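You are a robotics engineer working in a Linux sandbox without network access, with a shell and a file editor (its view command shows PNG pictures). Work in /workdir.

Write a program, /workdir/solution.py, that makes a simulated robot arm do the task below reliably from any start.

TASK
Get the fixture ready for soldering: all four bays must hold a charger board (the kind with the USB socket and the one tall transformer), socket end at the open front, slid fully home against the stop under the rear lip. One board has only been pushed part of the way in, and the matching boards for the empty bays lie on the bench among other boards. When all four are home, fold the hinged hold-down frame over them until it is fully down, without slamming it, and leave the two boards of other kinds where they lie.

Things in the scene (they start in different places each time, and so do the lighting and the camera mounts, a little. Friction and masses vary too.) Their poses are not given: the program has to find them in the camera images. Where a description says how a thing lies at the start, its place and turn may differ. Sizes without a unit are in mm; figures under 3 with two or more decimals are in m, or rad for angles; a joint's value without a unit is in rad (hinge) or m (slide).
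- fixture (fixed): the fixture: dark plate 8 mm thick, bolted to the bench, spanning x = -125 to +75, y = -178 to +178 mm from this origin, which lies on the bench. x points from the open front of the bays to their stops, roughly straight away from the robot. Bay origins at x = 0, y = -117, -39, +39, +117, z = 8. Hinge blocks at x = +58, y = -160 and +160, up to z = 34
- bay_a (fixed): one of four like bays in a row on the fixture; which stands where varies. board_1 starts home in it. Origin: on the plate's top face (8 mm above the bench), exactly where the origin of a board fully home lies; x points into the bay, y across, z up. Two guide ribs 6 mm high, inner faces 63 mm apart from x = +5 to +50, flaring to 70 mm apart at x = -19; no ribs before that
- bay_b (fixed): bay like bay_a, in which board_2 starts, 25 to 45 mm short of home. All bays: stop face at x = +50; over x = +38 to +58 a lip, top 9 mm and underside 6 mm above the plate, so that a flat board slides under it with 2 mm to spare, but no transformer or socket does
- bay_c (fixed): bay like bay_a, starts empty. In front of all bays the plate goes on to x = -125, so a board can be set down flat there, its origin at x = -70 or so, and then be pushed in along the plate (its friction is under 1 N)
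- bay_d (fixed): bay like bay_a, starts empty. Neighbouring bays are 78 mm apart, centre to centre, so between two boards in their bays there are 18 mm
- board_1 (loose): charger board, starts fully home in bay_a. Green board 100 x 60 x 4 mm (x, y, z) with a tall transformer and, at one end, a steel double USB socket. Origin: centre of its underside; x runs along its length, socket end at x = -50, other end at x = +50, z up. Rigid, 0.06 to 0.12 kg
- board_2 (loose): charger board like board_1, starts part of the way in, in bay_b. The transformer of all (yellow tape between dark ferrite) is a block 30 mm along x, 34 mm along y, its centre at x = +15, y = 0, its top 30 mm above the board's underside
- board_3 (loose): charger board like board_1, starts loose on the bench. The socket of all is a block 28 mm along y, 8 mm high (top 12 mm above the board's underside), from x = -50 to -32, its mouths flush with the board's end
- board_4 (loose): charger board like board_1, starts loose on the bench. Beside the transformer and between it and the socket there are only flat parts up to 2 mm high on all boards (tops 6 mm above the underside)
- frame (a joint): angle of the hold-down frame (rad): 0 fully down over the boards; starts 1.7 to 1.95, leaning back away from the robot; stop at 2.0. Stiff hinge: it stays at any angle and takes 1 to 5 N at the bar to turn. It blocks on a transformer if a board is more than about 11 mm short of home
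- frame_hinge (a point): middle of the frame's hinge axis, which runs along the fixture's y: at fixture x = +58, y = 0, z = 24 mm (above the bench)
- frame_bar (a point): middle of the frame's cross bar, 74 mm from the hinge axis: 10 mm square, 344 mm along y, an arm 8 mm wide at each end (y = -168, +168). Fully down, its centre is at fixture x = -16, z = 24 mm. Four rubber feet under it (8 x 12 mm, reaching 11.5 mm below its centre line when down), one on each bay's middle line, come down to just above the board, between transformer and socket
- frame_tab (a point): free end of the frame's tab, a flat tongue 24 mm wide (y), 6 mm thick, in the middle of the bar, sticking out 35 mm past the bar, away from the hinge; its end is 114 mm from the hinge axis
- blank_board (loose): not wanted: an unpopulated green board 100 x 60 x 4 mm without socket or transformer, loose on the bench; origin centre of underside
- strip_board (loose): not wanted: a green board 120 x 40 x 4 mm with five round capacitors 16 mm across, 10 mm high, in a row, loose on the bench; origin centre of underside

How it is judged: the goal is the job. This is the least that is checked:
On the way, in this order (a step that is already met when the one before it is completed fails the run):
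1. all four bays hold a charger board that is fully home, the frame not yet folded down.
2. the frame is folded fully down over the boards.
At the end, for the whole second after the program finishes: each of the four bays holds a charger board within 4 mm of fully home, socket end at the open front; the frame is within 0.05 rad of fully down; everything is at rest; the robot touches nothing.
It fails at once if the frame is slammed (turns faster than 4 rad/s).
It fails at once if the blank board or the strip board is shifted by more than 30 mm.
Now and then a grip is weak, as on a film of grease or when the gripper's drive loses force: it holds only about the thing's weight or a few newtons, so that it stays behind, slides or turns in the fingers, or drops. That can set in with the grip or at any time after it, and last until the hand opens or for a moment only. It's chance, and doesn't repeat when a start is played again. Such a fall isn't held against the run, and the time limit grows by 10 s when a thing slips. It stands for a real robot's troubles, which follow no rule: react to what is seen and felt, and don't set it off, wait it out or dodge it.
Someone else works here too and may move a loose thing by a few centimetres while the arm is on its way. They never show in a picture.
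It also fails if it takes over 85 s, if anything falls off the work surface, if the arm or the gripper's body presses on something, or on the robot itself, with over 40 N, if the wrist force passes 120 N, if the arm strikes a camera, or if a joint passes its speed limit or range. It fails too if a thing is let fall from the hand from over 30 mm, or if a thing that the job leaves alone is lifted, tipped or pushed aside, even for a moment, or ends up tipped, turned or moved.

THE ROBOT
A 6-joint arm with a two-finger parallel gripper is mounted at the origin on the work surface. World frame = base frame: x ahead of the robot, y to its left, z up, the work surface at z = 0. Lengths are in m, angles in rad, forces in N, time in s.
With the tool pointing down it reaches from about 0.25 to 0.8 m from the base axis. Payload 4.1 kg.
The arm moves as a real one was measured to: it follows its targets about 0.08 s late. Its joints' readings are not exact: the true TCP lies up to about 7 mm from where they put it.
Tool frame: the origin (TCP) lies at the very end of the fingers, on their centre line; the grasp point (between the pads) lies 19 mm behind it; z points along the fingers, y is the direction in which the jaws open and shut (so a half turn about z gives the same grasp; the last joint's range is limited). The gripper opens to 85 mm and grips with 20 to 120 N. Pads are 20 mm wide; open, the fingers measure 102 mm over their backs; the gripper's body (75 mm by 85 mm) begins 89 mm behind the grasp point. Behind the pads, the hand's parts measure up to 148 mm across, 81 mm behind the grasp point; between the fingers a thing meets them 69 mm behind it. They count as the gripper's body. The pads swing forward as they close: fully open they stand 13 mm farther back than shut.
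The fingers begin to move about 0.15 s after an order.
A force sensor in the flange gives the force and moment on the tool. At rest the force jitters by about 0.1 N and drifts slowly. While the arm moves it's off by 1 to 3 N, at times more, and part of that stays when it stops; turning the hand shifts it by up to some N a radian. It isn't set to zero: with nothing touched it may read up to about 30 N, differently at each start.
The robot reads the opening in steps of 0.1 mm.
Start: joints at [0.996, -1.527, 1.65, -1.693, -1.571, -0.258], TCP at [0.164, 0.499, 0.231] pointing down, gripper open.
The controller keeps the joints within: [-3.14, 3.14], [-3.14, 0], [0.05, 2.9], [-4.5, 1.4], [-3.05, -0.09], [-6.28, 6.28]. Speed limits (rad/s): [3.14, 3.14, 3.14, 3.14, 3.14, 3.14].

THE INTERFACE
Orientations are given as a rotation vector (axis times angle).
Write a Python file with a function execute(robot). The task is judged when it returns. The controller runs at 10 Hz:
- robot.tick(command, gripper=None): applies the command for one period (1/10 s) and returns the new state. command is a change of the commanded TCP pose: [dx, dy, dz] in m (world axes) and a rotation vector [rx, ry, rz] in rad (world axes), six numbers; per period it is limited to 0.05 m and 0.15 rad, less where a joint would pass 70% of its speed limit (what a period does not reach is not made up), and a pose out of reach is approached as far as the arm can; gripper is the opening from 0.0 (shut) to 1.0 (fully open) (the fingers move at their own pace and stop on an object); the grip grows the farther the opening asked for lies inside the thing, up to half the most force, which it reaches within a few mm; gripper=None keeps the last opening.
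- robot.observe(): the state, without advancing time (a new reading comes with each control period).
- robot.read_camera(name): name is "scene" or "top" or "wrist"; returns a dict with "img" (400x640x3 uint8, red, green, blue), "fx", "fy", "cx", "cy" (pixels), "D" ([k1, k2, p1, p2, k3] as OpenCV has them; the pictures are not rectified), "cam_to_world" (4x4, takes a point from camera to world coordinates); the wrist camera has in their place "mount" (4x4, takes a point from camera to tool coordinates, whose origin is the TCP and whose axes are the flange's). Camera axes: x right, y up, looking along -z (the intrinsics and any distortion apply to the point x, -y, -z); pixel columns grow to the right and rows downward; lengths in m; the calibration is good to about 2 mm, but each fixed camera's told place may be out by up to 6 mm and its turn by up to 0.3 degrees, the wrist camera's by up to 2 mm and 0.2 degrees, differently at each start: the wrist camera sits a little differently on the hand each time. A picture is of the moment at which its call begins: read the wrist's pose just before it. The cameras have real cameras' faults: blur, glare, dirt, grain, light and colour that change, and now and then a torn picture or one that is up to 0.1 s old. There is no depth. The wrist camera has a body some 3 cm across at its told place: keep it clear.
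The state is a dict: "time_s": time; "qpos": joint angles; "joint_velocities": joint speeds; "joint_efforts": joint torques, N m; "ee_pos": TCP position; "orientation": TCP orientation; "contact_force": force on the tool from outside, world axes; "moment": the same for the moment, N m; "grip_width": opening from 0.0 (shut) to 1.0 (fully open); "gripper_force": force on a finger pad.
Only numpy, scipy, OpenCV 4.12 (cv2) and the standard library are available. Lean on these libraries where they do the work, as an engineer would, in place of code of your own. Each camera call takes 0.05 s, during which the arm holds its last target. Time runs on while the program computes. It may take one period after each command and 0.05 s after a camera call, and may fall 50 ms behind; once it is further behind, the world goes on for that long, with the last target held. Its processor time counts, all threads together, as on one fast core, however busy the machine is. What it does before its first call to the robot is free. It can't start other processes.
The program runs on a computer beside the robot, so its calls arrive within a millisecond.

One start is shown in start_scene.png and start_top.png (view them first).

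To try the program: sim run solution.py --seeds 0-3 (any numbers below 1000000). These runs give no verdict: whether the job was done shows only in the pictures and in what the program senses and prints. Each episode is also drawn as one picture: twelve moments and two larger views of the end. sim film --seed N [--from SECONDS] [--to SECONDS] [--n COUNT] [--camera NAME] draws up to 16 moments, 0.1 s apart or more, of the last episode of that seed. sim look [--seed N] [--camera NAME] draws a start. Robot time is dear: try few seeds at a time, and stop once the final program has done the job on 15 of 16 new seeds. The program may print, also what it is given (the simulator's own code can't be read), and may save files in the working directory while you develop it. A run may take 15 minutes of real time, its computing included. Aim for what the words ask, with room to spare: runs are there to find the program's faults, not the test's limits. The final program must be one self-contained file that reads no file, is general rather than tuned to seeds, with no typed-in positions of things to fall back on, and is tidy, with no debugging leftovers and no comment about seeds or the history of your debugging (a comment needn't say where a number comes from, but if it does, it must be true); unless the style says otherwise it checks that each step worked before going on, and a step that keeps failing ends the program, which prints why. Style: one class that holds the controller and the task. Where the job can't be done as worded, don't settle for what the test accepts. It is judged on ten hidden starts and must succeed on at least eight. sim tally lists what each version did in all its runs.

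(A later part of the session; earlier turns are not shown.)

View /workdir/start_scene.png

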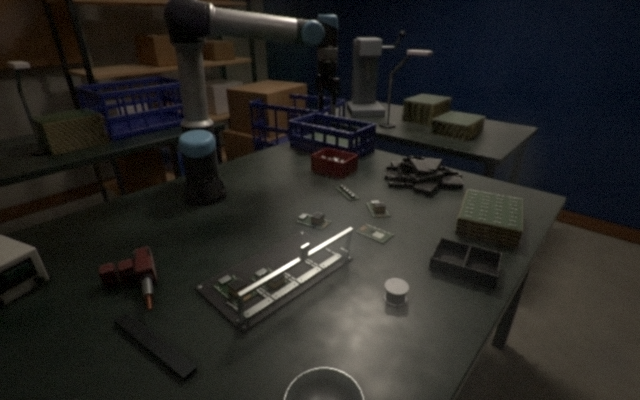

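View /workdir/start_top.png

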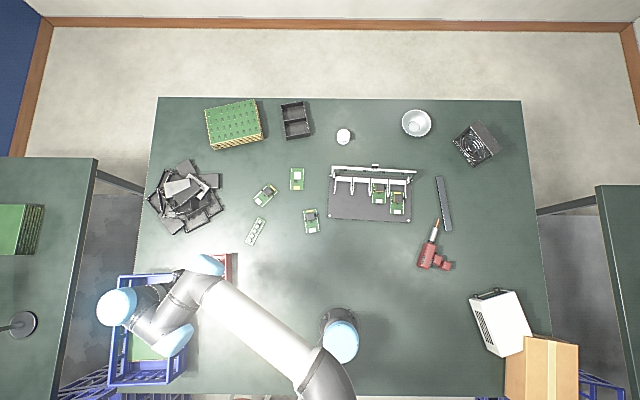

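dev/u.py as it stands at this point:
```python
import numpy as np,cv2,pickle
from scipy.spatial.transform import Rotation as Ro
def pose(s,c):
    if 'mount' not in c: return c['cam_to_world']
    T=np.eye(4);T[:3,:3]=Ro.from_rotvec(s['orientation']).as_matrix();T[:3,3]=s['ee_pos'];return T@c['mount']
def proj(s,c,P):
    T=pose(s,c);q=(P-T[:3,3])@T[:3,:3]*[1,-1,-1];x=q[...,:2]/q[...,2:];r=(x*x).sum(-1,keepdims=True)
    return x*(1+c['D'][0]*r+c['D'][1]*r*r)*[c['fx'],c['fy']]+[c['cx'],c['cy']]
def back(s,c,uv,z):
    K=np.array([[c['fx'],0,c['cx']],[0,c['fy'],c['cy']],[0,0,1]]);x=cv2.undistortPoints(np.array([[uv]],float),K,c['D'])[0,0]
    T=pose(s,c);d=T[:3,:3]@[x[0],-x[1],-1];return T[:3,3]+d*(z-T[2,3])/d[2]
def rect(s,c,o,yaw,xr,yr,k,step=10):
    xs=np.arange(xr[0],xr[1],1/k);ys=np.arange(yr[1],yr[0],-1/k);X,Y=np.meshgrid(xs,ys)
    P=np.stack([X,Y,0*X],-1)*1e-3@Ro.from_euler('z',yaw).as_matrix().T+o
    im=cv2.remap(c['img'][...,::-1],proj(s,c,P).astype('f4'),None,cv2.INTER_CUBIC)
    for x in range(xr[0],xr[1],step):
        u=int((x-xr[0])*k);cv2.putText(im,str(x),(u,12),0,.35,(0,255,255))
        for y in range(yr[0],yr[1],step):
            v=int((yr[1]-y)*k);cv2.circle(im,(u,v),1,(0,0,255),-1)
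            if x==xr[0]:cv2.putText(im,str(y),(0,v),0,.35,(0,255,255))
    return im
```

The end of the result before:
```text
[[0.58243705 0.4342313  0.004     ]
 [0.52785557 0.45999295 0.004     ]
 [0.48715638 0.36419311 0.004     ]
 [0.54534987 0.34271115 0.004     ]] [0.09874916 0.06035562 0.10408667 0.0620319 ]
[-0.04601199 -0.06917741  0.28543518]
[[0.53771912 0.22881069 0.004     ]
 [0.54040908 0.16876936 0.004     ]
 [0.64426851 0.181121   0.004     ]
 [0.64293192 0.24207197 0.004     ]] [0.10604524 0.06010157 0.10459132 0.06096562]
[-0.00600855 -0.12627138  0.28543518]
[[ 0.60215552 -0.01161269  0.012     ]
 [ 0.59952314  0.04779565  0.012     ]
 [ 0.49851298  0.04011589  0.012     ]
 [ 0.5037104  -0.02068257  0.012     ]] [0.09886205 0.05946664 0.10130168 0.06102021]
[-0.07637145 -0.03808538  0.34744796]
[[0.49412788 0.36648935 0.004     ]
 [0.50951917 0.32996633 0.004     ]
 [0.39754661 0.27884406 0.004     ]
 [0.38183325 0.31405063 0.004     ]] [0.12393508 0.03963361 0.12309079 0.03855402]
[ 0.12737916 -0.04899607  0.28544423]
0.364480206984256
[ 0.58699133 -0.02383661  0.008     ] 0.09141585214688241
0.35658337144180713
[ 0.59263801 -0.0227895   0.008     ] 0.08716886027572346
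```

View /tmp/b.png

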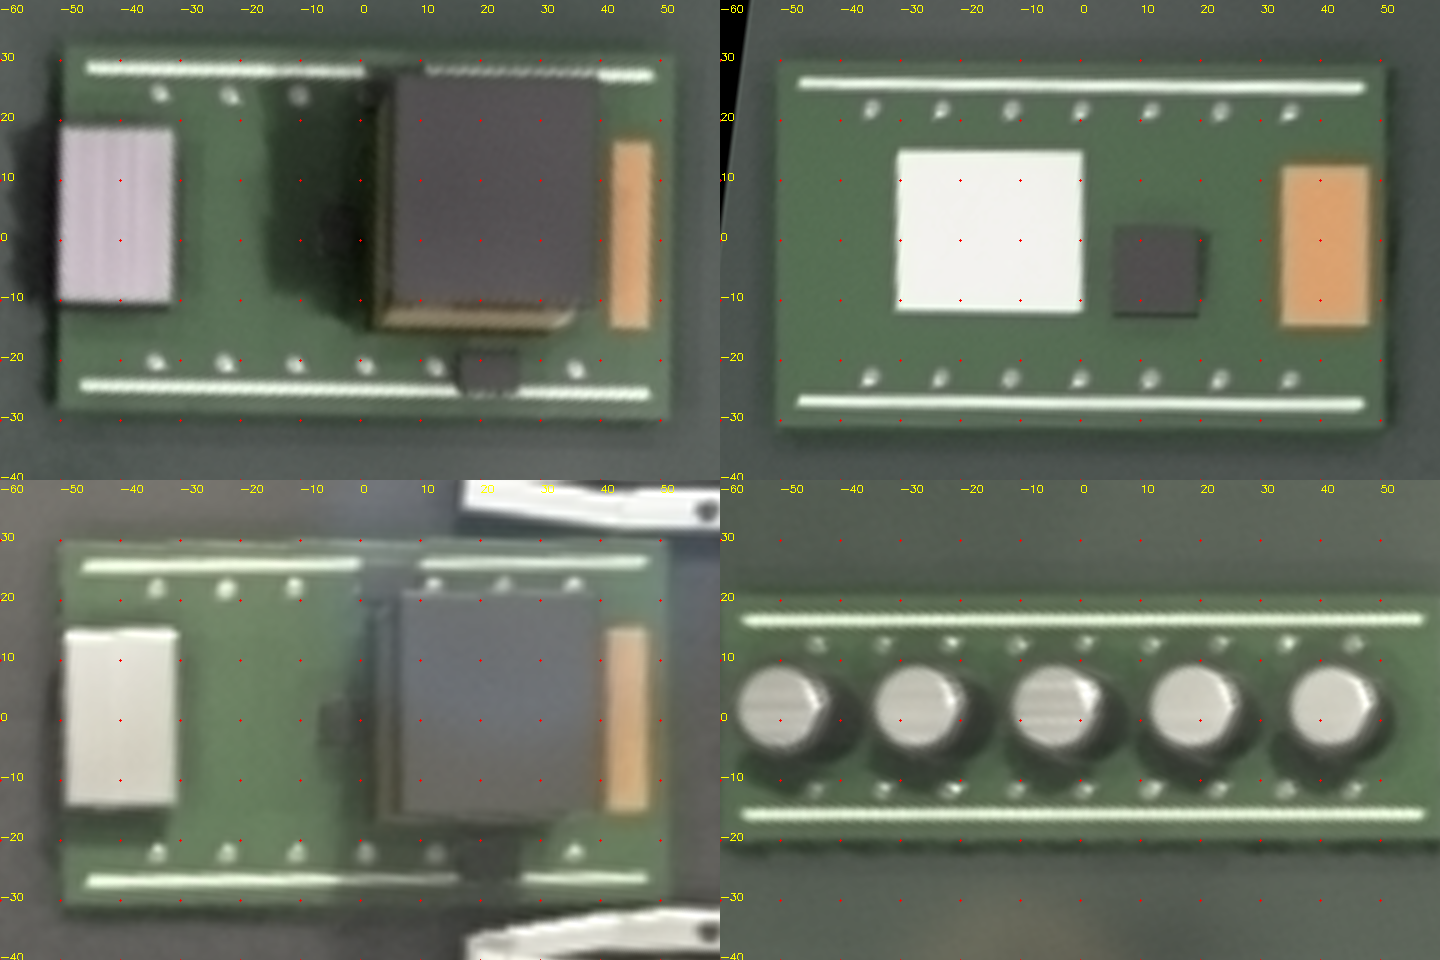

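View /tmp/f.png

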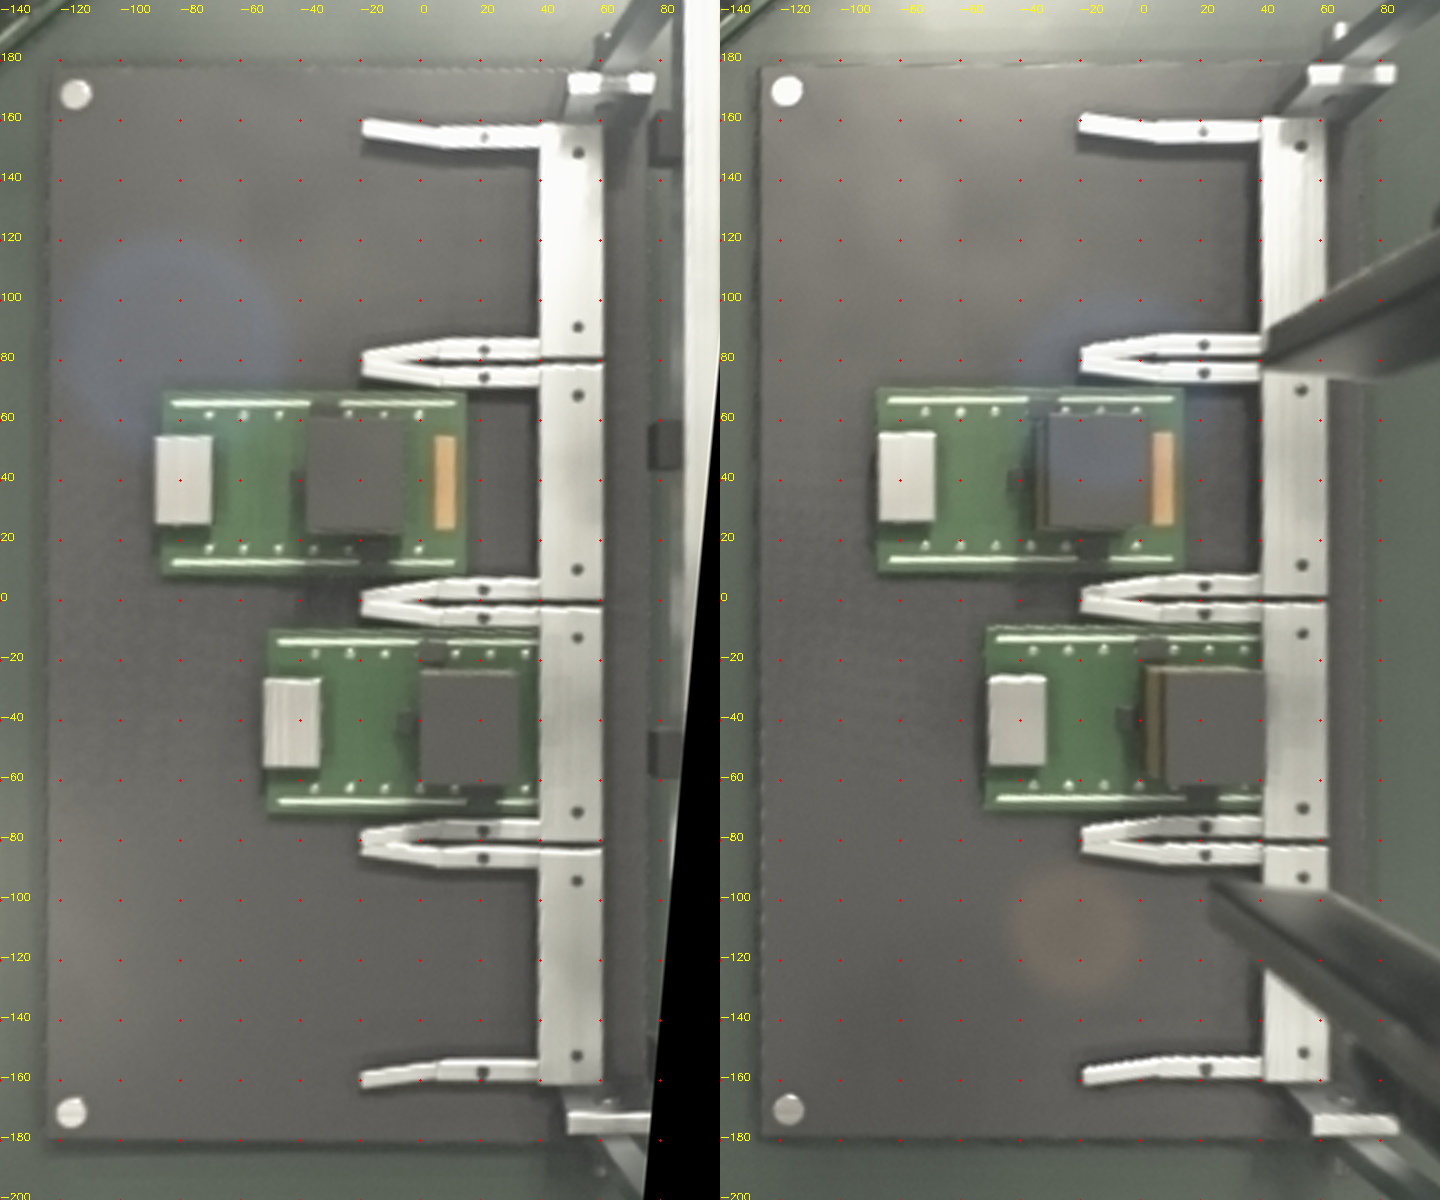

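```bash
cd /workdir; cat > dev/p2.py <<'E'
import numpy as np, pickle, glob
def execute(robot):
    out=[('top',robot.observe(),robot.read_camera('top')) for i in range(5)]
    pickle.dump(out,open('data/t%02d.pkl'%len(glob.glob('data/t*.pkl')),'wb'))
E
for s in $(seq 6 25); do sim run dev/p2.py --seeds $s >/dev/null; done; ls data
cat > dev/vis.py <<'E'
"""Load four charger boards into the soldering fixture and fold its frame down.

The overhead camera says roughly where things lie. The wrist camera measures them,
by fitting drawn models to its pictures. Boards are carried by the transformer, set
down in front of a bay and pushed home with the fingertips, which also fold the frame.

Lengths are in mm except at the robot's interface. Poses are 4x4 matrices.
"""
from types import SimpleNamespace

import cv2
import numpy as np
from scipy import ndimage
from scipy.optimize import least_squares
from scipy.spatial.transform import Rotation

cv2.setNumThreads(1)

BAYS_Y = (-117, -39, 39, 117)
PLATE_TOP = 8


# ---------------------------------------------------------------- geometry

def pose_at(position, yaw=0.0, pitch=0.0, roll=0.0):
    pose = np.eye(4)
    pose[:3, :3] = Rotation.from_euler("ZYX", [yaw, pitch, roll]).as_matrix()
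    pose[:3, 3] = position
    return pose


def apply(pose, points):
    return np.asarray(points, float) @ pose[:3, :3].T + pose[:3, 3]


def relative(base, pose):
    return np.linalg.solve(base, pose)


def yaw_of(pose):
    return np.arctan2(pose[1, 0], pose[0, 0])


def tilt_of(pose):
    return np.arccos(np.clip(pose[2, 2], -1, 1))


def spacing(a, b):
    """Horizontal distance between two poses."""
    return np.linalg.norm(a[:2, 3] - b[:2, 3])


# ---------------------------------------------------------------- models
# A model is a list of convex prisms, lowest first: (outline, bottom, top, top
# colour, side colour). It is compared with pictures in the plane z = level.

BENCH, PLATE, GREEN = (78, 90, 82), (80, 78, 80), (72, 106, 72)
WHITE, STEEL, GREY = (235, 240, 235), (200, 198, 200), (85, 85, 85)
DARK, COPPER, YELLOW = (76, 74, 76), (215, 160, 110), (115, 90, 45)


def block(x0, x1, y, width, z0, z1, top, side=None):
    y0, y1 = y - width / 2, y + width / 2
    return np.array([(x0, y0), (x1, y0), (x1, y1), (x0, y1)]), z0, z1, top, side or top


def disc(x, y, radius, z0, z1, colour):
    turn = np.linspace(0, 2 * np.pi, 10, endpoint=False)
    return np.c_[x + radius * np.cos(turn), y + radius * np.sin(turn)], z0, z1, colour, colour


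def board_model(components):
    parts = [block(-50, 50, 0, 60, 0, 4, GREEN, (45, 65, 45))]
    for side in (-1, 1):
        parts.append(block(-46, 46, 26 * side, 1.6, 4, 4, WHITE))
        parts += [disc(x, 22 * side, 1.3, 4, 4.5, STEEL) for x in np.linspace(-34.3, 34.3, 7)]
    return SimpleNamespace(parts=parts + components, level=4, extent=(-58, 58, -38, 38))


def fixture_model():
    parts = [block(-125, 75, 0, 356, 0, PLATE_TOP, PLATE)]
    parts += [disc(-116, y, 5, 8, 10, STEEL) for y in (-169, 169)]
    ribs = ([(-19, 35), (5, 31.5), (5, 37.5), (-18.2, 41)],
            [(5, 31.5), (50, 31.5), (50, 37.5), (5, 37.5)])
    parts += [(np.array(rib) * (1, side) + (0, y), 8, 14, STEEL, GREY)
              for y in BAYS_Y for side in (-1, 1) for rib in ribs]
    parts += [block(38, 58, y, 75.5, 14, 17, STEEL, GREY) for y in BAYS_Y]
    return SimpleNamespace(parts=parts, level=14, extent=(-135, 66, -188, 188))


FIXTURE = fixture_model()
CHARGER = board_model([
    block(40.5, 47, 0, 30, 4, 4, COPPER), block(-1, 9, 23, 8, 4, 6, DARK),
    block(15, 25, -23.5, 8, 4, 6, DARK), block(-7, 0, 0, 8, 4, 6, DARK),
    block(-50, -32, 0, 28, 4, 12, STEEL, GREY), block(0, 30, 0, 34, 4, 26, YELLOW),
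    block(0, 30, 0, 34, 26, 30, DARK)])
BLANK = board_model([
    block(33, 47, 0, 26, 4, 4, COPPER), block(-30, 0, 2, 26, 4, 4, WHITE),
    block(5, 19, -5, 14, 4, 6, DARK)])


# ---------------------------------------------------------------- vision

def grid(extent, cell):
    x0, x1, y0, y1 = extent
    return np.meshgrid(np.arange(x0, x1, cell), np.arange(y0, y1, cell))


def cast(points, eye, level):
    """Where the rays from the eye through the points meet the plane z = level."""
    return eye[:2] + (points[:, :2] - eye[:2]) * (eye[2] - level) / (eye[2] - points[:, 2:])


def rectify(view, pose, level, extent, cell):
    """The picture resampled on the plane z = level of a pose, and where it is valid."""
    x, y = grid(extent, cell)
    rays = apply(relative(view.pose, pose), np.dstack([x, y, np.full(x.shape, level)]))
    u, v = -rays[..., 0] / rays[..., 2], rays[..., 1] / rays[..., 2]
    k1, k2, p1, p2, k3 = view.D
    r2 = u * u + v * v
    gain = 1 + r2 * (k1 + r2 * (k2 + r2 * k3)) + 2 * (p1 * v + p2 * u)
    cols = np.float32(view.cx + view.fx * (u * gain + p2 * r2))
    rows = np.float32(view.cy + view.fy * (v * gain + p1 * r2))
    image = cv2.remap(view.img, cols, rows, cv2.INTER_LINEAR, borderMode=cv2.BORDER_REPLICATE)
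    return image, cv2.remap(view.clear, cols, rows, cv2.INTER_NEAREST) > 0


def draw(model, eye, extent, cell, fine=4):
    """The model as rectify() would show it from the eye, and each pixel's height."""
    rows, cols = grid(extent, cell)[0].shape
    canvas = np.empty((rows * fine, cols * fine, 4), np.uint8)
    cv2.rectangle(canvas, (0, 0), (cols * fine, rows * fine), (*BENCH, 0), cv2.FILLED)
    for outline, z0, z1, top, side in model.parts:
        count = len(outline)
        corners = np.column_stack([np.tile(outline, (2, 1)), np.repeat([z0, z1], count)])
        pixels = (cast(corners, eye, model.level) - extent[::2]) / cell
        pixels = np.int32(np.floor((pixels + 0.5) * fine))
        cv2.fillConvexPoly(canvas, cv2.convexHull(pixels), (*side, z0))
        cv2.fillConvexPoly(canvas, pixels[count:], (*top, z1))
    canvas = cv2.resize(canvas, (cols, rows), interpolation=cv2.INTER_AREA)
    return canvas[..., :3], canvas[..., 3]


def texture(image, blur):
    """Brightness and green-red contrast, band-passed and evened out against the lighting."""
    mix = np.array([[0.33, 0.34, 0.33], [-1.0, 1.0, 0.0]])
    smooth = cv2.GaussianBlur(cv2.transform(np.float32(image), mix), (0, 0), blur)
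    detail = smooth - cv2.GaussianBlur(smooth, (0, 0), 3 * blur)
    return detail / np.sqrt(cv2.GaussianBlur(detail ** 2, (0, 0), 4 * blur) + 16)


def search(view, model, centre, reach, cell, yaws, count=1):
    """The best (score, pose) matches of a level model within reach (x, y) of a point."""
    origin = pose_at(centre)
    radius = cell * np.ceil(np.hypot(*model.extent[::2]) / cell)
    dx, dy = np.add(reach, radius)
    image, valid = rectify(view, origin, model.level, (-dx, dx, -dy, dy), cell)
    seen = texture(image, 0.9) * valid[..., None]
    energy = (seen ** 2).sum(axis=2)
    x, y = grid((-radius, radius, -radius, radius), cell)
    scores = []
    for yaw in yaws:
        eye = relative(pose_at(centre, yaw), view.pose)[:3, 3]
        drawn = texture(draw(model, eye, model.extent, cell)[0], 0.9)
        cols = np.float32((x * np.cos(yaw) + y * np.sin(yaw) - model.extent[0]) / cell)
        rows = np.float32((y * np.cos(yaw) - x * np.sin(yaw) - model.extent[2]) / cell)
        template = cv2.remap(drawn, cols, rows, cv2.INTER_LINEAR)
        support = cv2.remap(np.ones_like(drawn[..., 0]), cols, rows, cv2.INTER_LINEAR)
        power = cv2.matchTemplate(energy, support, cv2.TM_CCORR) + 0.1 * support.sum()
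        scores.append(cv2.matchTemplate(seen, template, cv2.TM_CCORR)
                      / np.sqrt(power * (template ** 2).sum()))
    best, turn = np.max(scores, axis=0), np.argmax(scores, axis=0)
    peaks = np.argwhere(best == ndimage.maximum_filter(best, int(90 / cell)))
    peaks = peaks[np.argsort(-best[tuple(peaks.T)])[:count]]
    return [(best[r, c], origin @ pose_at((c * cell - reach[0], r * cell - reach[1], 0),
                                          yaws[turn[r, c]])) for r, c in peaks]


def align(view, model, pose, cell, tilting=False):
    """One robust image alignment from a nearby pose. Returns (correlation, pose)."""
    eye = relative(pose, view.pose)[:3, 3]
    drawn, height = draw(model, eye, model.extent, cell)
    image, valid = rectify(view, pose, model.level, model.extent, cell)
    drawn, seen = texture(drawn, 1.2), texture(image, 1.1)
    height = ndimage.maximum_filter(height, 3)
    usable = ndimage.binary_erosion(valid, iterations=2) & (height > 0)
    chosen = np.flatnonzero(usable & (ndimage.maximum_filter(abs(drawn).max(axis=2), 3) > 0.5))
    if len(chosen) < 100:
        return 0.0, pose
    chosen = np.random.default_rng(0).permutation(chosen)[:2500]
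    x, y = grid(model.extent, cell)
    z = height.ravel()[chosen, None].astype(float)
    flat = np.column_stack([x.ravel()[chosen], y.ravel()[chosen], np.full(len(z), model.level)])
    points = np.hstack([cast(flat, eye, z), z])
    wanted = drawn.reshape(-1, 2)[chosen].T.ravel()

    def shift(step):
        return pose_at(step[:3], *(step[3:] / model.extent[3]))

    def sample(step):
        at = (cast(apply(shift(step), points), eye, model.level) - model.extent[::2]) / cell
        return np.concatenate([ndimage.map_coordinates(seen[..., i], at.T[::-1], float, 1,
                                                       "nearest") for i in range(2)])

    scale = cell * np.array([1, 1, 4, 1, 3, 3][:6 if tilting else 4])
    step = least_squares(lambda s: sample(s) - wanted, 0.0 * scale, x_scale=scale,
                         loss="soft_l1", f_scale=0.6, ftol=1e-4, max_nfev=12).x
    found = sample(step)
    score = found @ wanted / (np.linalg.norm(found) * np.linalg.norm(wanted) + 1e-9)
    return score, pose @ shift(step)


def refine(view, model, pose, cells=(2.0, 1.2, 0.8), tilting=False):
    """Coarse-to-fine alignment. Returns (correlation, pose)."""
    for cell in cells:
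        score, pose = align(view, model, pose, cell, tilting)
    return score, pose


def clear_of_fingers(shape, opening):
    """Mask of the wrist picture without the gripper, for an opening from 0 to 1."""
    mask = np.ones(shape, np.uint8)
    gap = 78 * opening - 6
    finger = np.array([(gap, 228), (gap + 28, 228), (gap + 70, 275), (gap + 250, 365),
                       (gap + 250, 400), (0, 400), (0, 365), (gap, 365)])
    for side in (-1, 1):
        cv2.fillPoly(mask, [np.int32(finger * (side, 1) + (shape[1] / 2, 0))], 0)
    return mask
E
cat > dev/t1.py <<'E'
from vis import *
import u,pickle,glob,time
np.set_printoptions(precision=2,suppress=True)
def mk(fr):
    n,s,c=fr[0];T=u.pose(s,c).copy();T[:3,3]*=1000
    v=SimpleNamespace(**c);v.pose=T;v.img=np.uint8(np.median([f[2]['img'] for f in fr],axis=0))
    v.clear=clear_of_fingers((400,640),s['grip_width']) if n=='wrist' else np.ones((400,640),np.uint8);return v
def f(p): return '(%.1f %.1f %.1f | %.1f t%.1f)'%(*p[:3,3],np.degrees(yaw_of(p)),np.degrees(tilt_of(p)))
ALL=np.radians(np.arange(0,360,10))
if __name__=='__main__':
  ims=[]
  for fn in sorted(glob.glob('../data/[at]*.pkl')):
    o=pickle.load(open(fn,'rb'));v=mk(o[:3]);t=time.process_time()
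    F=search(v,FIXTURE,(550,0,0),(250,450),4,np.radians(np.arange(-42,43,3)),2);t1=time.process_time()
    B=search(v,CHARGER,(480,0,0),(330,700),3.5,np.radians(np.arange(0,360,12)),6);t2=time.process_time()
    R=[(align(v,CHARGER,p,2.5)[0],max(align(v,BLANK,p@pose_at((0,0,0),a),2.5)[0] for a in (0,np.pi))) for s,p in B[:4]]
    print(fn[-7:],'%.2f %.2f'%(F[0][0],F[1][0]),f(F[0][1]),np.array([b[0] for b in B]),'%.2f %.2f'%(t1-t,t2-t1),np.array([np.abs(o[i][2]['img']*1.-o[i+1][2]['img']).mean() for i in range(3)]))
    im=rectify(v,np.eye(4),4,(250,800,-400,650),2.5)[0][...,::-1].copy()
    for i,(s,p) in enumerate(B+F[:1]):
        a,b=[tuple(np.int32((apply(p,q)[:2]-(250,-400))/2.5)) for q in ((0,0,0),(60,0,0))]
        cv2.line(im,a,b,(0,0,255));cv2.putText(im,str(i),b,0,.5,(0,255,255))
    ims.append(im)
  ims+=[ims[0]*0]*(24-len(ims))
  cv2.imwrite('/tmp/m.png',np.vstack([np.hstack(ims[i:i+8]) for i in (0,8,16)]))
E
cd dev; OPENBLAS_NUM_THREADS=1 python3 t1.py
```

View /tmp/m.png

```text
a0.pkl
a1.pkl
a2.pkl
t00.pkl
t01.pkl
t02.pkl
t03.pkl
t04.pkl
t05.pkl
t06.pkl
t07.pkl
t08.pkl
t09.pkl
t10.pkl
t11.pkl
t12.pkl
t13.pkl
t14.pkl
t15.pkl
t16.pkl
t17.pkl
t18.pkl
t19.pkl
/a0.pkl 0.54 0.36 (592.0 -18.0 0.0 | 6.0 t0.0) [0.72 0.69 0.58 0.39 0.38 0.37] 0.37 0.42 [11.89 11.15 10.94]
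/a1.pkl 0.52 0.37 (548.0 -242.0 0.0 | -15.0 t0.0) [0.72 0.6  0.57 0.45 0.41 0.39] 0.39 0.42 [3.9  3.89 3.93]
/a2.pkl 0.51 0.39 (568.0 -26.0 0.0 | 3.0 t0.0) [0.73 0.69 0.67 0.45 0.43 0.34] 0.37 0.40 [0.66 5.27 5.26]
t00.pkl 0.53 0.36 (596.0 -34.0 0.0 | 9.0 t0.0) [0.72 0.63 0.61 0.48 0.41 0.4 ] 0.38 0.39 [15.96 13.58 14.28]
t01.pkl 0.56 0.38 (524.0 -30.0 0.0 | -6.0 t0.0) [0.76 0.63 0.54 0.48 0.47 0.44] 0.33 0.40 [0.94 5.2  5.18]
t02.pkl 0.56 0.39 (608.0 -26.0 0.0 | 12.0 t0.0) [0.68 0.67 0.49 0.41 0.41 0.37] 0.38 0.43 [4.78 5.77 7.85]
t03.pkl 0.45 0.30 (584.0 -90.0 0.0 | 9.0 t0.0) [0.67 0.63 0.59 0.47 0.45 0.39] 0.37 0.42 [23.92 29.45 24.78]
t04.pkl 0.54 0.37 (560.0 -194.0 0.0 | -15.0 t0.0) [0.79 0.73 0.58 0.47 0.42 0.39] 0.38 0.43 [4.4  4.43 4.38]
t05.pkl 0.56 0.39 (456.0 -162.0 0.0 | -15.0 t0.0) [0.79 0.66 0.61 0.45 0.44 0.42] 0.39 0.40 [22.16 28.73 21.88]
t06.pkl 0.54 0.39 (548.0 10.0 0.0 | 0.0 t0.0) [0.7  0.69 0.62 0.44 0.4  0.4 ] 0.39 0.43 [5.1  4.32 4.42]
t07.pkl 0.52 0.38 (560.0 -190.0 0.0 | -21.0 t0.0) [0.66 0.59 0.58 0.49 0.36 0.36] 0.37 0.39 [10.11 10.24 10.21]
t08.pkl 0.52 0.36 (480.0 -206.0 0.0 | 3.0 t0.0) [0.76 0.66 0.55 0.46 0.45 0.38] 0.37 0.39 [12.5  16.27 12.43]
t09.pkl 0.49 0.35 (524.0 -102.0 0.0 | -18.0 t0.0) [0.8  0.68 0.59 0.47 0.41 0.35] 0.38 0.42 [2.84 2.81 7.17]
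t10.pkl 0.51 0.33 (600.0 -106.0 0.0 | -9.0 t0.0) [0.74 0.65 0.61 0.45 0.42 0.41] 0.37 0.41 [12.68 12.61 16.87]
t11.pkl 0.54 0.36 (520.0 -146.0 0.0 | 0.0 t0.0) [0.73 0.7  0.62 0.49 0.48 0.42] 0.37 0.40 [ 4.61 11.39  7.99]
t12.pkl 0.55 0.34 (504.0 -146.0 0.0 | -15.0 t0.0) [0.72 0.66 0.62 0.46 0.42 0.38] 0.33 0.38 [4.38 5.08 5.1 ]
t13.pkl 0.56 0.41 (572.0 -126.0 0.0 | -12.0 t0.0) [0.76 0.73 0.6  0.47 0.42 0.36] 0.37 0.36 [ 0.82  0.82 14.44]
t14.pkl 0.55 0.36 (580.0 -230.0 0.0 | -18.0 t0.0) [0.74 0.7  0.57 0.53 0.41 0.41] 0.37 0.41 [21.24 27.53 21.57]
t15.pkl 0.54 0.38 (528.0 -114.0 0.0 | -18.0 t0.0) [0.69 0.6  0.53 0.5  0.4  0.4 ] 0.39 0.44 [9.05 9.83 1.66]
t16.pkl 0.54 0.38 (504.0 -22.0 0.0 | 12.0 t0.0) [0.71 0.65 0.54 0.46 0.41 0.4 ] 0.36 0.38 [14.28 18.54 13.98]
t17.pkl 0.57 0.40 (552.0 -38.0 0.0 | -3.0 t0.0) [0.79 0.61 0.49 0.47 0.46 0.37] 0.38 0.41 [2.95 2.95 4.03]
t18.pkl 0.61 0.43 (512.0 -114.0 0.0 | -6.0 t0.0) [0.63 0.6  0.6  0.4  0.4  0.39] 0.36 0.41 [0.86 0.86 2.2 ]
t19.pkl 0.52 0.36 (560.0 -238.0 0.0 | -3.0 t0.0) [0.68 0.65 0.45 0.41 0.4  0.39] 0.39 0.43 [10.51 11.28 10.01]
```

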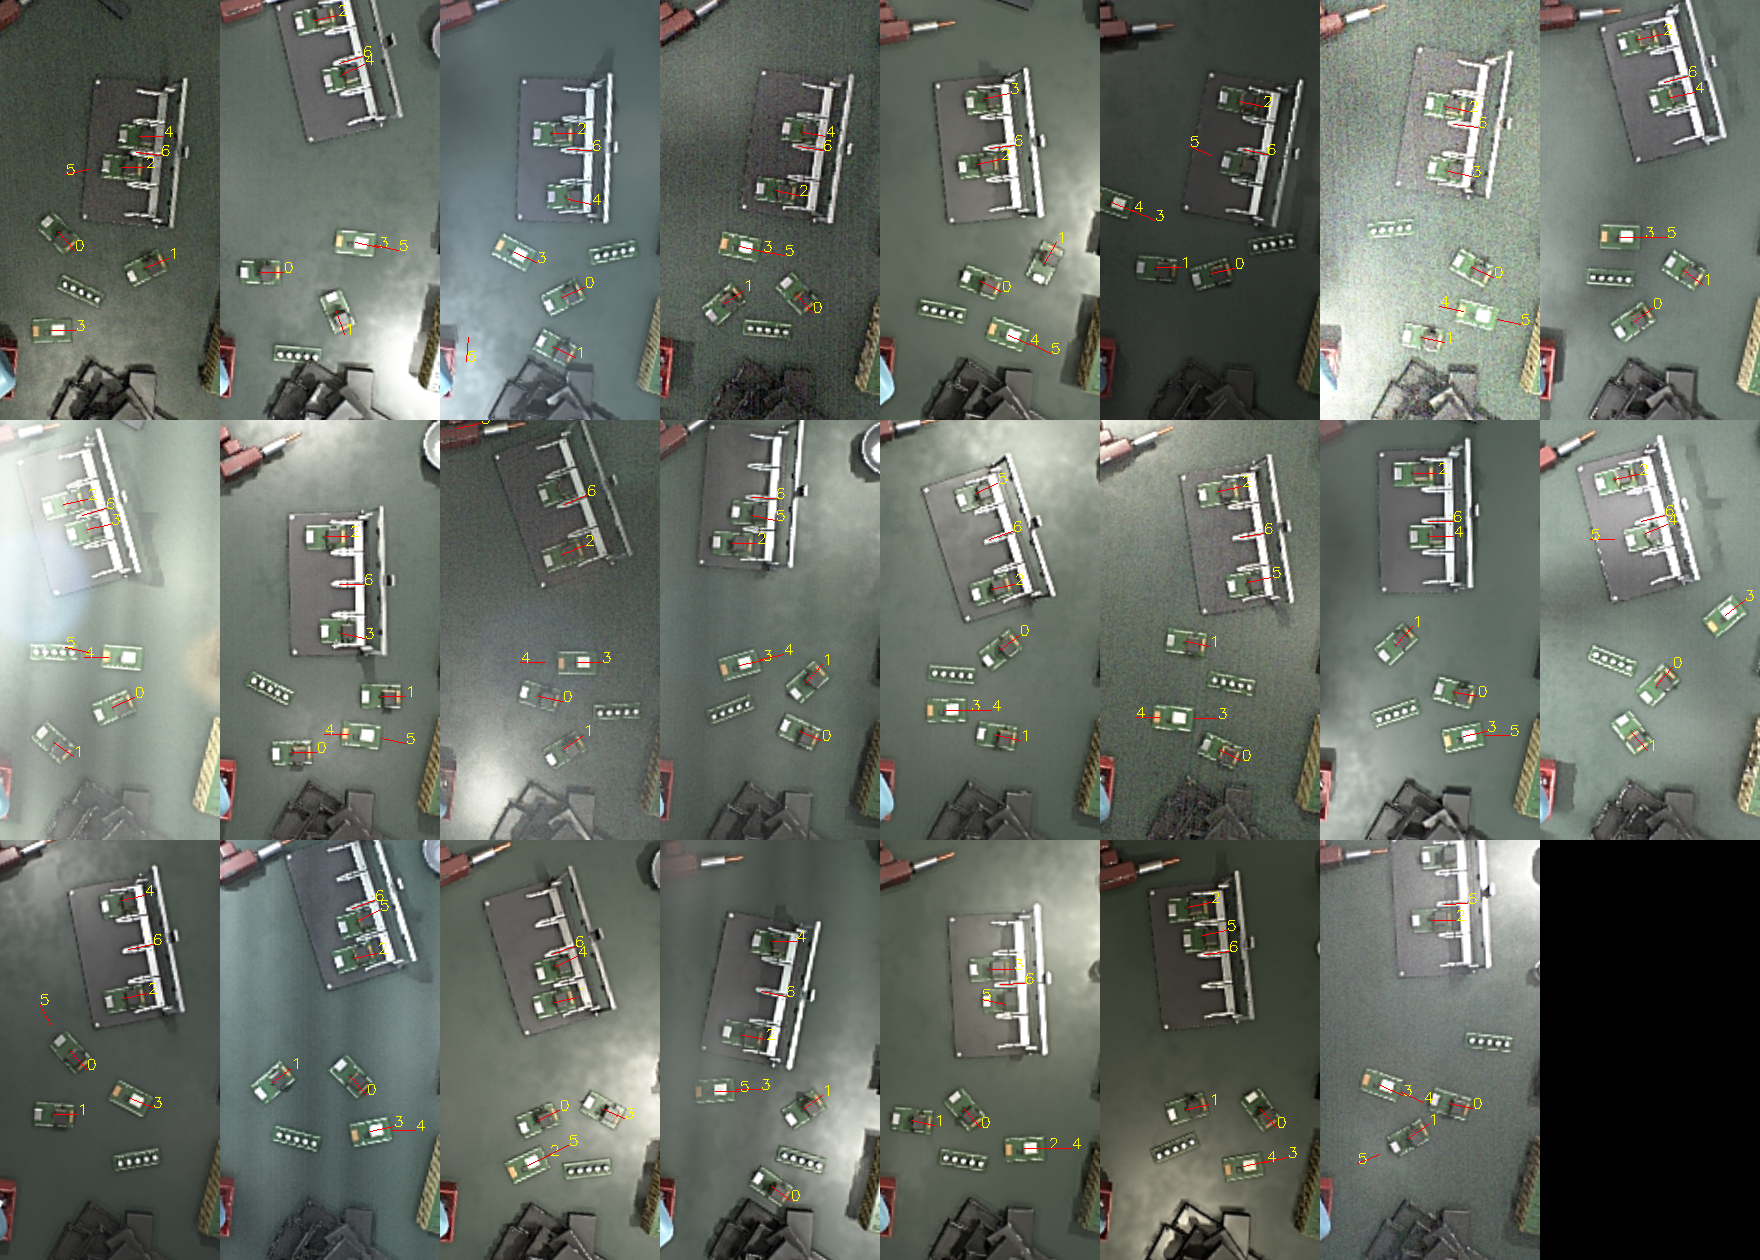

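```bash
cd /workdir/dev; cat > t2.py <<'E'
from t1 import *
ims=[]
for fn in sorted(glob.glob('../data/a*.pkl')):
    o=pickle.load(open(fn,'rb'));v=mk(o[:3])
    F=search(v,FIXTURE,(550,0,0),(250,450),4,np.radians(np.arange(-42,43,3)),2)[0][1]
    B=search(v,CHARGER,(480,0,0),(330,700),3.5,np.radians(np.arange(0,360,12)),5)
    print(fn)
    for k in (7,9,10):
        v=mk([o[k]]);t=time.process_time()
        s0,p=search(v,FIXTURE,F[:3,3],(24,24),3,yaw_of(F)+np.radians([-3,-1.5,0,1.5,3]))[0]
        s,p=refine(v,FIXTURE,p,(2,1.2));s2,p2=refine(v,FIXTURE,p,(1.2,1.2),True)
        print(' fix',k,'%.2f %.2f'%(s0,s),f(p),'%.2f'%s2,f(p2),'%.2fs'%(time.process_time()-t))
    for i,(s,b) in enumerate(B):
      for k in (5,6,7,9,10):
        v=mk([o[k]]);t=time.process_time()
        if rectify(v,b,4,CHARGER.extent,4)[1].mean()<.7: continue
        s0,p=search(v,CHARGER,b[:3,3],(50,50),2.5,ALL)[0];t1=time.process_time()
        s,p=refine(v,CHARGER,p);t2=time.process_time();s2,p2=refine(v,CHARGER,p,(.8,.8),True)
        print(' b',i,k,'%.2f %.2f'%(s0,s),f(p),'%.2f'%s2,f(p2),'%.2fs %.2fs'%(t1-t,t2-t1))
        ims.append(np.vstack([rectify(v,p,4,CHARGER.extent,.5)[0],draw(CHARGER,relative(p,v.pose)[:3,3],CHARGER.extent,.5)[0]])[...,::-1])
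ims+=[ims[0]*0]*28
cv2.imwrite('/tmp/m.png',np.vstack([np.hstack(ims[i:i+7]) for i in (0,7,14,21)]))
E
OPENBLAS_NUM_THREADS=1 python3 t2.py
```

View /tmp/m.png

```text
../data/a0.pkl
 fix 7 0.55 0.81 (587.8 -24.2 2.8 | 5.2 t0.0) 0.82 (587.9 -24.2 2.8 | 5.1 t1.2) 0.27s
 fix 9 0.43 0.75 (590.5 -22.2 3.0 | 5.3 t0.0) 0.76 (590.7 -22.2 2.7 | 5.3 t0.9) 0.31s
 fix 10 0.13 0.39 (590.3 -21.4 1.7 | 5.8 t0.0) 0.39 (591.9 -20.0 1.1 | 4.7 t1.5) 0.25s
 b 0 5 0.55 0.66 (391.2 178.5 0.0 | 45.2 t0.0) 0.66 (392.3 179.4 2.5 | 45.3 t1.4) 0.15s 0.05s
 b 0 7 0.55 0.69 (407.7 168.4 -1.5 | 45.3 t0.0) 0.69 (407.1 169.2 -3.1 | 45.2 t1.0) 0.14s 0.07s
 b 0 10 0.41 0.60 (411.2 168.2 2.3 | 44.8 t0.0) 0.60 (410.5 170.9 -2.1 | 45.6 t2.2) 0.13s 0.09s
 b 1 5 0.71 0.75 (610.7 264.9 4.7 | -27.0 t0.0) 0.75 (610.5 265.3 6.3 | -27.1 t1.7) 0.12s 0.05s
 b 1 6 0.65 0.81 (610.0 264.7 4.3 | -27.1 t0.0) 0.80 (609.9 265.1 5.8 | -27.2 t2.0) 0.12s 0.05s
 b 1 7 0.38 0.36 (610.8 260.5 4.4 | -26.6 t0.0) 0.44 (611.1 256.1 10.1 | -26.8 t1.1) 0.13s 0.07s
 b 1 9 0.50 0.54 (612.1 260.8 7.0 | -25.9 t0.0) 0.57 (613.5 264.1 3.4 | -26.2 t1.6) 0.13s 0.06s
 b 2 5 0.62 0.72 (547.9 13.4 10.3 | 4.5 t0.0) 0.71 (547.9 12.2 8.8 | 5.0 t0.9) 0.12s 0.06s
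 b 2 7 0.59 0.74 (548.2 11.3 10.6 | 5.2 t0.0) 0.74 (548.3 11.3 10.6 | 5.0 t1.7) 0.13s 0.06s
 b 2 9 0.55 0.74 (550.9 13.3 11.0 | 5.1 t0.0) 0.74 (551.0 13.4 10.6 | 5.0 t1.1) 0.15s 0.07s
 b 4 7 0.46 0.63 (590.0 -63.6 9.5 | 4.9 t0.0) 0.64 (589.6 -63.4 11.0 | 4.6 t4.8) 0.14s 0.07s
 b 4 9 0.42 0.62 (592.4 -61.1 13.2 | 4.9 t0.0) 0.63 (592.5 -61.1 13.3 | 5.0 t1.8) 0.15s 0.08s
../data/a1.pkl
 fix 7 0.47 0.79 (549.9 -245.2 3.1 | -14.0 t0.0) 0.80 (550.2 -245.9 1.7 | -14.0 t1.1) 0.26s
 fix 9 0.40 0.75 (550.5 -245.1 3.7 | -14.0 t0.0) 0.75 (550.9 -245.8 2.4 | -14.2 t0.8) 0.27s
 fix 10 0.14 0.63 (550.0 -245.0 5.1 | -14.8 t0.0) 0.64 (550.9 -247.2 2.9 | -14.5 t1.8) 0.28s
 b 0 5 0.77 0.67 (354.6 282.8 1.7 | -0.0 t0.0) 0.68 (356.1 283.1 4.6 | 0.1 t1.7) 0.15s 0.07s
 b 0 7 0.70 0.62 (353.9 281.7 -0.3 | 0.5 t0.0) 0.63 (352.3 284.2 -3.3 | -0.1 t1.7) 0.16s 0.07s
 b 1 5 0.67 0.71 (536.1 401.1 5.7 | 66.5 t0.0) 0.71 (536.1 401.2 5.0 | 66.5 t0.6) 0.16s 0.09s
 b 1 6 0.69 0.78 (535.3 400.7 4.6 | 66.6 t0.0) 0.79 (535.3 400.6 4.6 | 66.5 t0.5) 0.14s 0.09s
 b 2 7 0.59 0.69 (485.9 -350.9 11.1 | -14.6 t0.0) 0.70 (485.7 -351.9 10.1 | -14.3 t0.9) 0.15s 0.07s
 b 3 5 0.44 0.46 (591.8 209.0 6.2 | 6.5 t0.0) 0.46 (591.8 208.0 2.8 | 6.2 t2.5) 0.15s 0.10s
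 b 3 6 0.40 0.45 (591.2 208.1 5.2 | 6.5 t0.0) 0.45 (591.3 209.9 9.1 | 6.5 t1.9) 0.15s 0.09s
 b 3 7 0.49 0.44 (592.1 203.8 7.4 | 7.2 t0.0) 0.45 (592.0 199.1 15.6 | 7.0 t2.4) 0.15s 0.09s
 b 3 9 0.41 0.40 (590.1 204.0 6.1 | 7.5 t0.0) 0.43 (591.7 206.8 1.9 | 6.6 t2.3) 0.16s 0.09s
 b 3 10 0.34 0.30 (587.7 201.5 9.1 | 7.9 t0.0) 0.32 (589.7 203.5 7.0 | 6.7 t2.3) 0.16s 0.11s
 b 4 7 0.45 0.63 (557.5 -207.8 11.4 | -14.5 t0.0) 0.63 (557.4 -208.3 10.7 | -14.8 t1.0) 0.16s 0.10s
 b 4 9 0.40 0.63 (557.6 -206.9 13.2 | -14.5 t0.0) 0.65 (558.3 -207.1 13.6 | -13.6 t3.1) 0.16s 0.08s
 b 4 10 0.53 0.71 (557.2 -207.2 13.2 | -14.4 t0.0) 0.72 (558.0 -208.4 11.9 | -14.7 t1.3) 0.15s 0.08s
../data/a2.pkl
 fix 7 0.56 0.81 (576.7 -30.5 2.9 | 1.5 t0.0) 0.81 (576.7 -30.5 3.3 | 1.6 t0.8) 0.26s
 fix 9 0.48 0.76 (574.1 -28.9 2.3 | 1.6 t0.0) 0.77 (574.0 -28.9 2.3 | 1.6 t2.2) 0.31s
 fix 10 0.18 0.48 (575.7 -28.8 1.9 | 1.5 t0.0) 0.53 (575.1 -26.1 2.3 | 1.3 t2.2) 0.27s
 b 0 5 0.75 0.71 (565.7 340.4 4.6 | -27.3 t0.0) 0.72 (565.7 340.4 4.7 | -27.4 t0.7) 0.17s 0.08s
 b 0 6 0.74 0.78 (564.9 340.2 3.8 | -27.4 t0.0) 0.78 (565.1 340.1 4.1 | -27.5 t1.4) 0.15s 0.09s
 b 1 5 0.55 0.61 (545.1 467.5 4.2 | 27.9 t0.0) 0.63 (544.9 468.0 3.1 | 28.0 t2.5) 0.14s 0.07s
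 b 1 6 0.37 0.49 (544.6 467.1 4.4 | 28.0 t0.0) 0.53 (544.3 467.5 4.2 | 28.6 t3.2) 0.15s 0.07s
 b 2 7 0.71 0.71 (537.0 -70.5 10.9 | 1.3 t0.0) 0.70 (537.1 -70.4 11.3 | 1.3 t1.9) 0.15s 0.07s
 b 2 9 0.72 0.76 (534.0 -68.5 10.9 | 1.4 t0.0) 0.77 (533.5 -68.3 12.6 | 1.2 t2.4) 0.10s 0.04s
 b 3 5 0.46 0.47 (443.4 229.2 3.3 | 27.5 t0.0) 0.48 (444.3 229.8 4.4 | 28.1 t5.9) 0.11s 0.04s
 b 3 7 0.37 0.34 (446.5 219.1 11.2 | 28.1 t0.0) 0.35 (447.7 217.1 14.6 | 28.2 t1.9) 0.11s 0.07s
 b 3 9 0.28 0.35 (441.0 224.3 5.9 | 28.0 t0.0) 0.39 (440.8 227.4 1.9 | 27.0 t3.7) 0.11s 0.07s
 b 4 5 0.45 0.62 (572.2 85.9 5.9 | 1.2 t0.0) 0.63 (572.1 85.2 4.9 | 0.3 t1.8) 0.12s 0.05s
 b 4 7 0.44 0.59 (572.1 87.3 5.1 | 1.5 t0.0) 0.62 (572.0 88.0 3.6 | 1.9 t2.8) 0.12s 0.06s
 b 4 9 0.55 0.67 (570.0 88.0 9.5 | 1.7 t0.0) 0.67 (570.3 88.6 8.0 | 1.8 t1.2) 0.12s 0.07s
```

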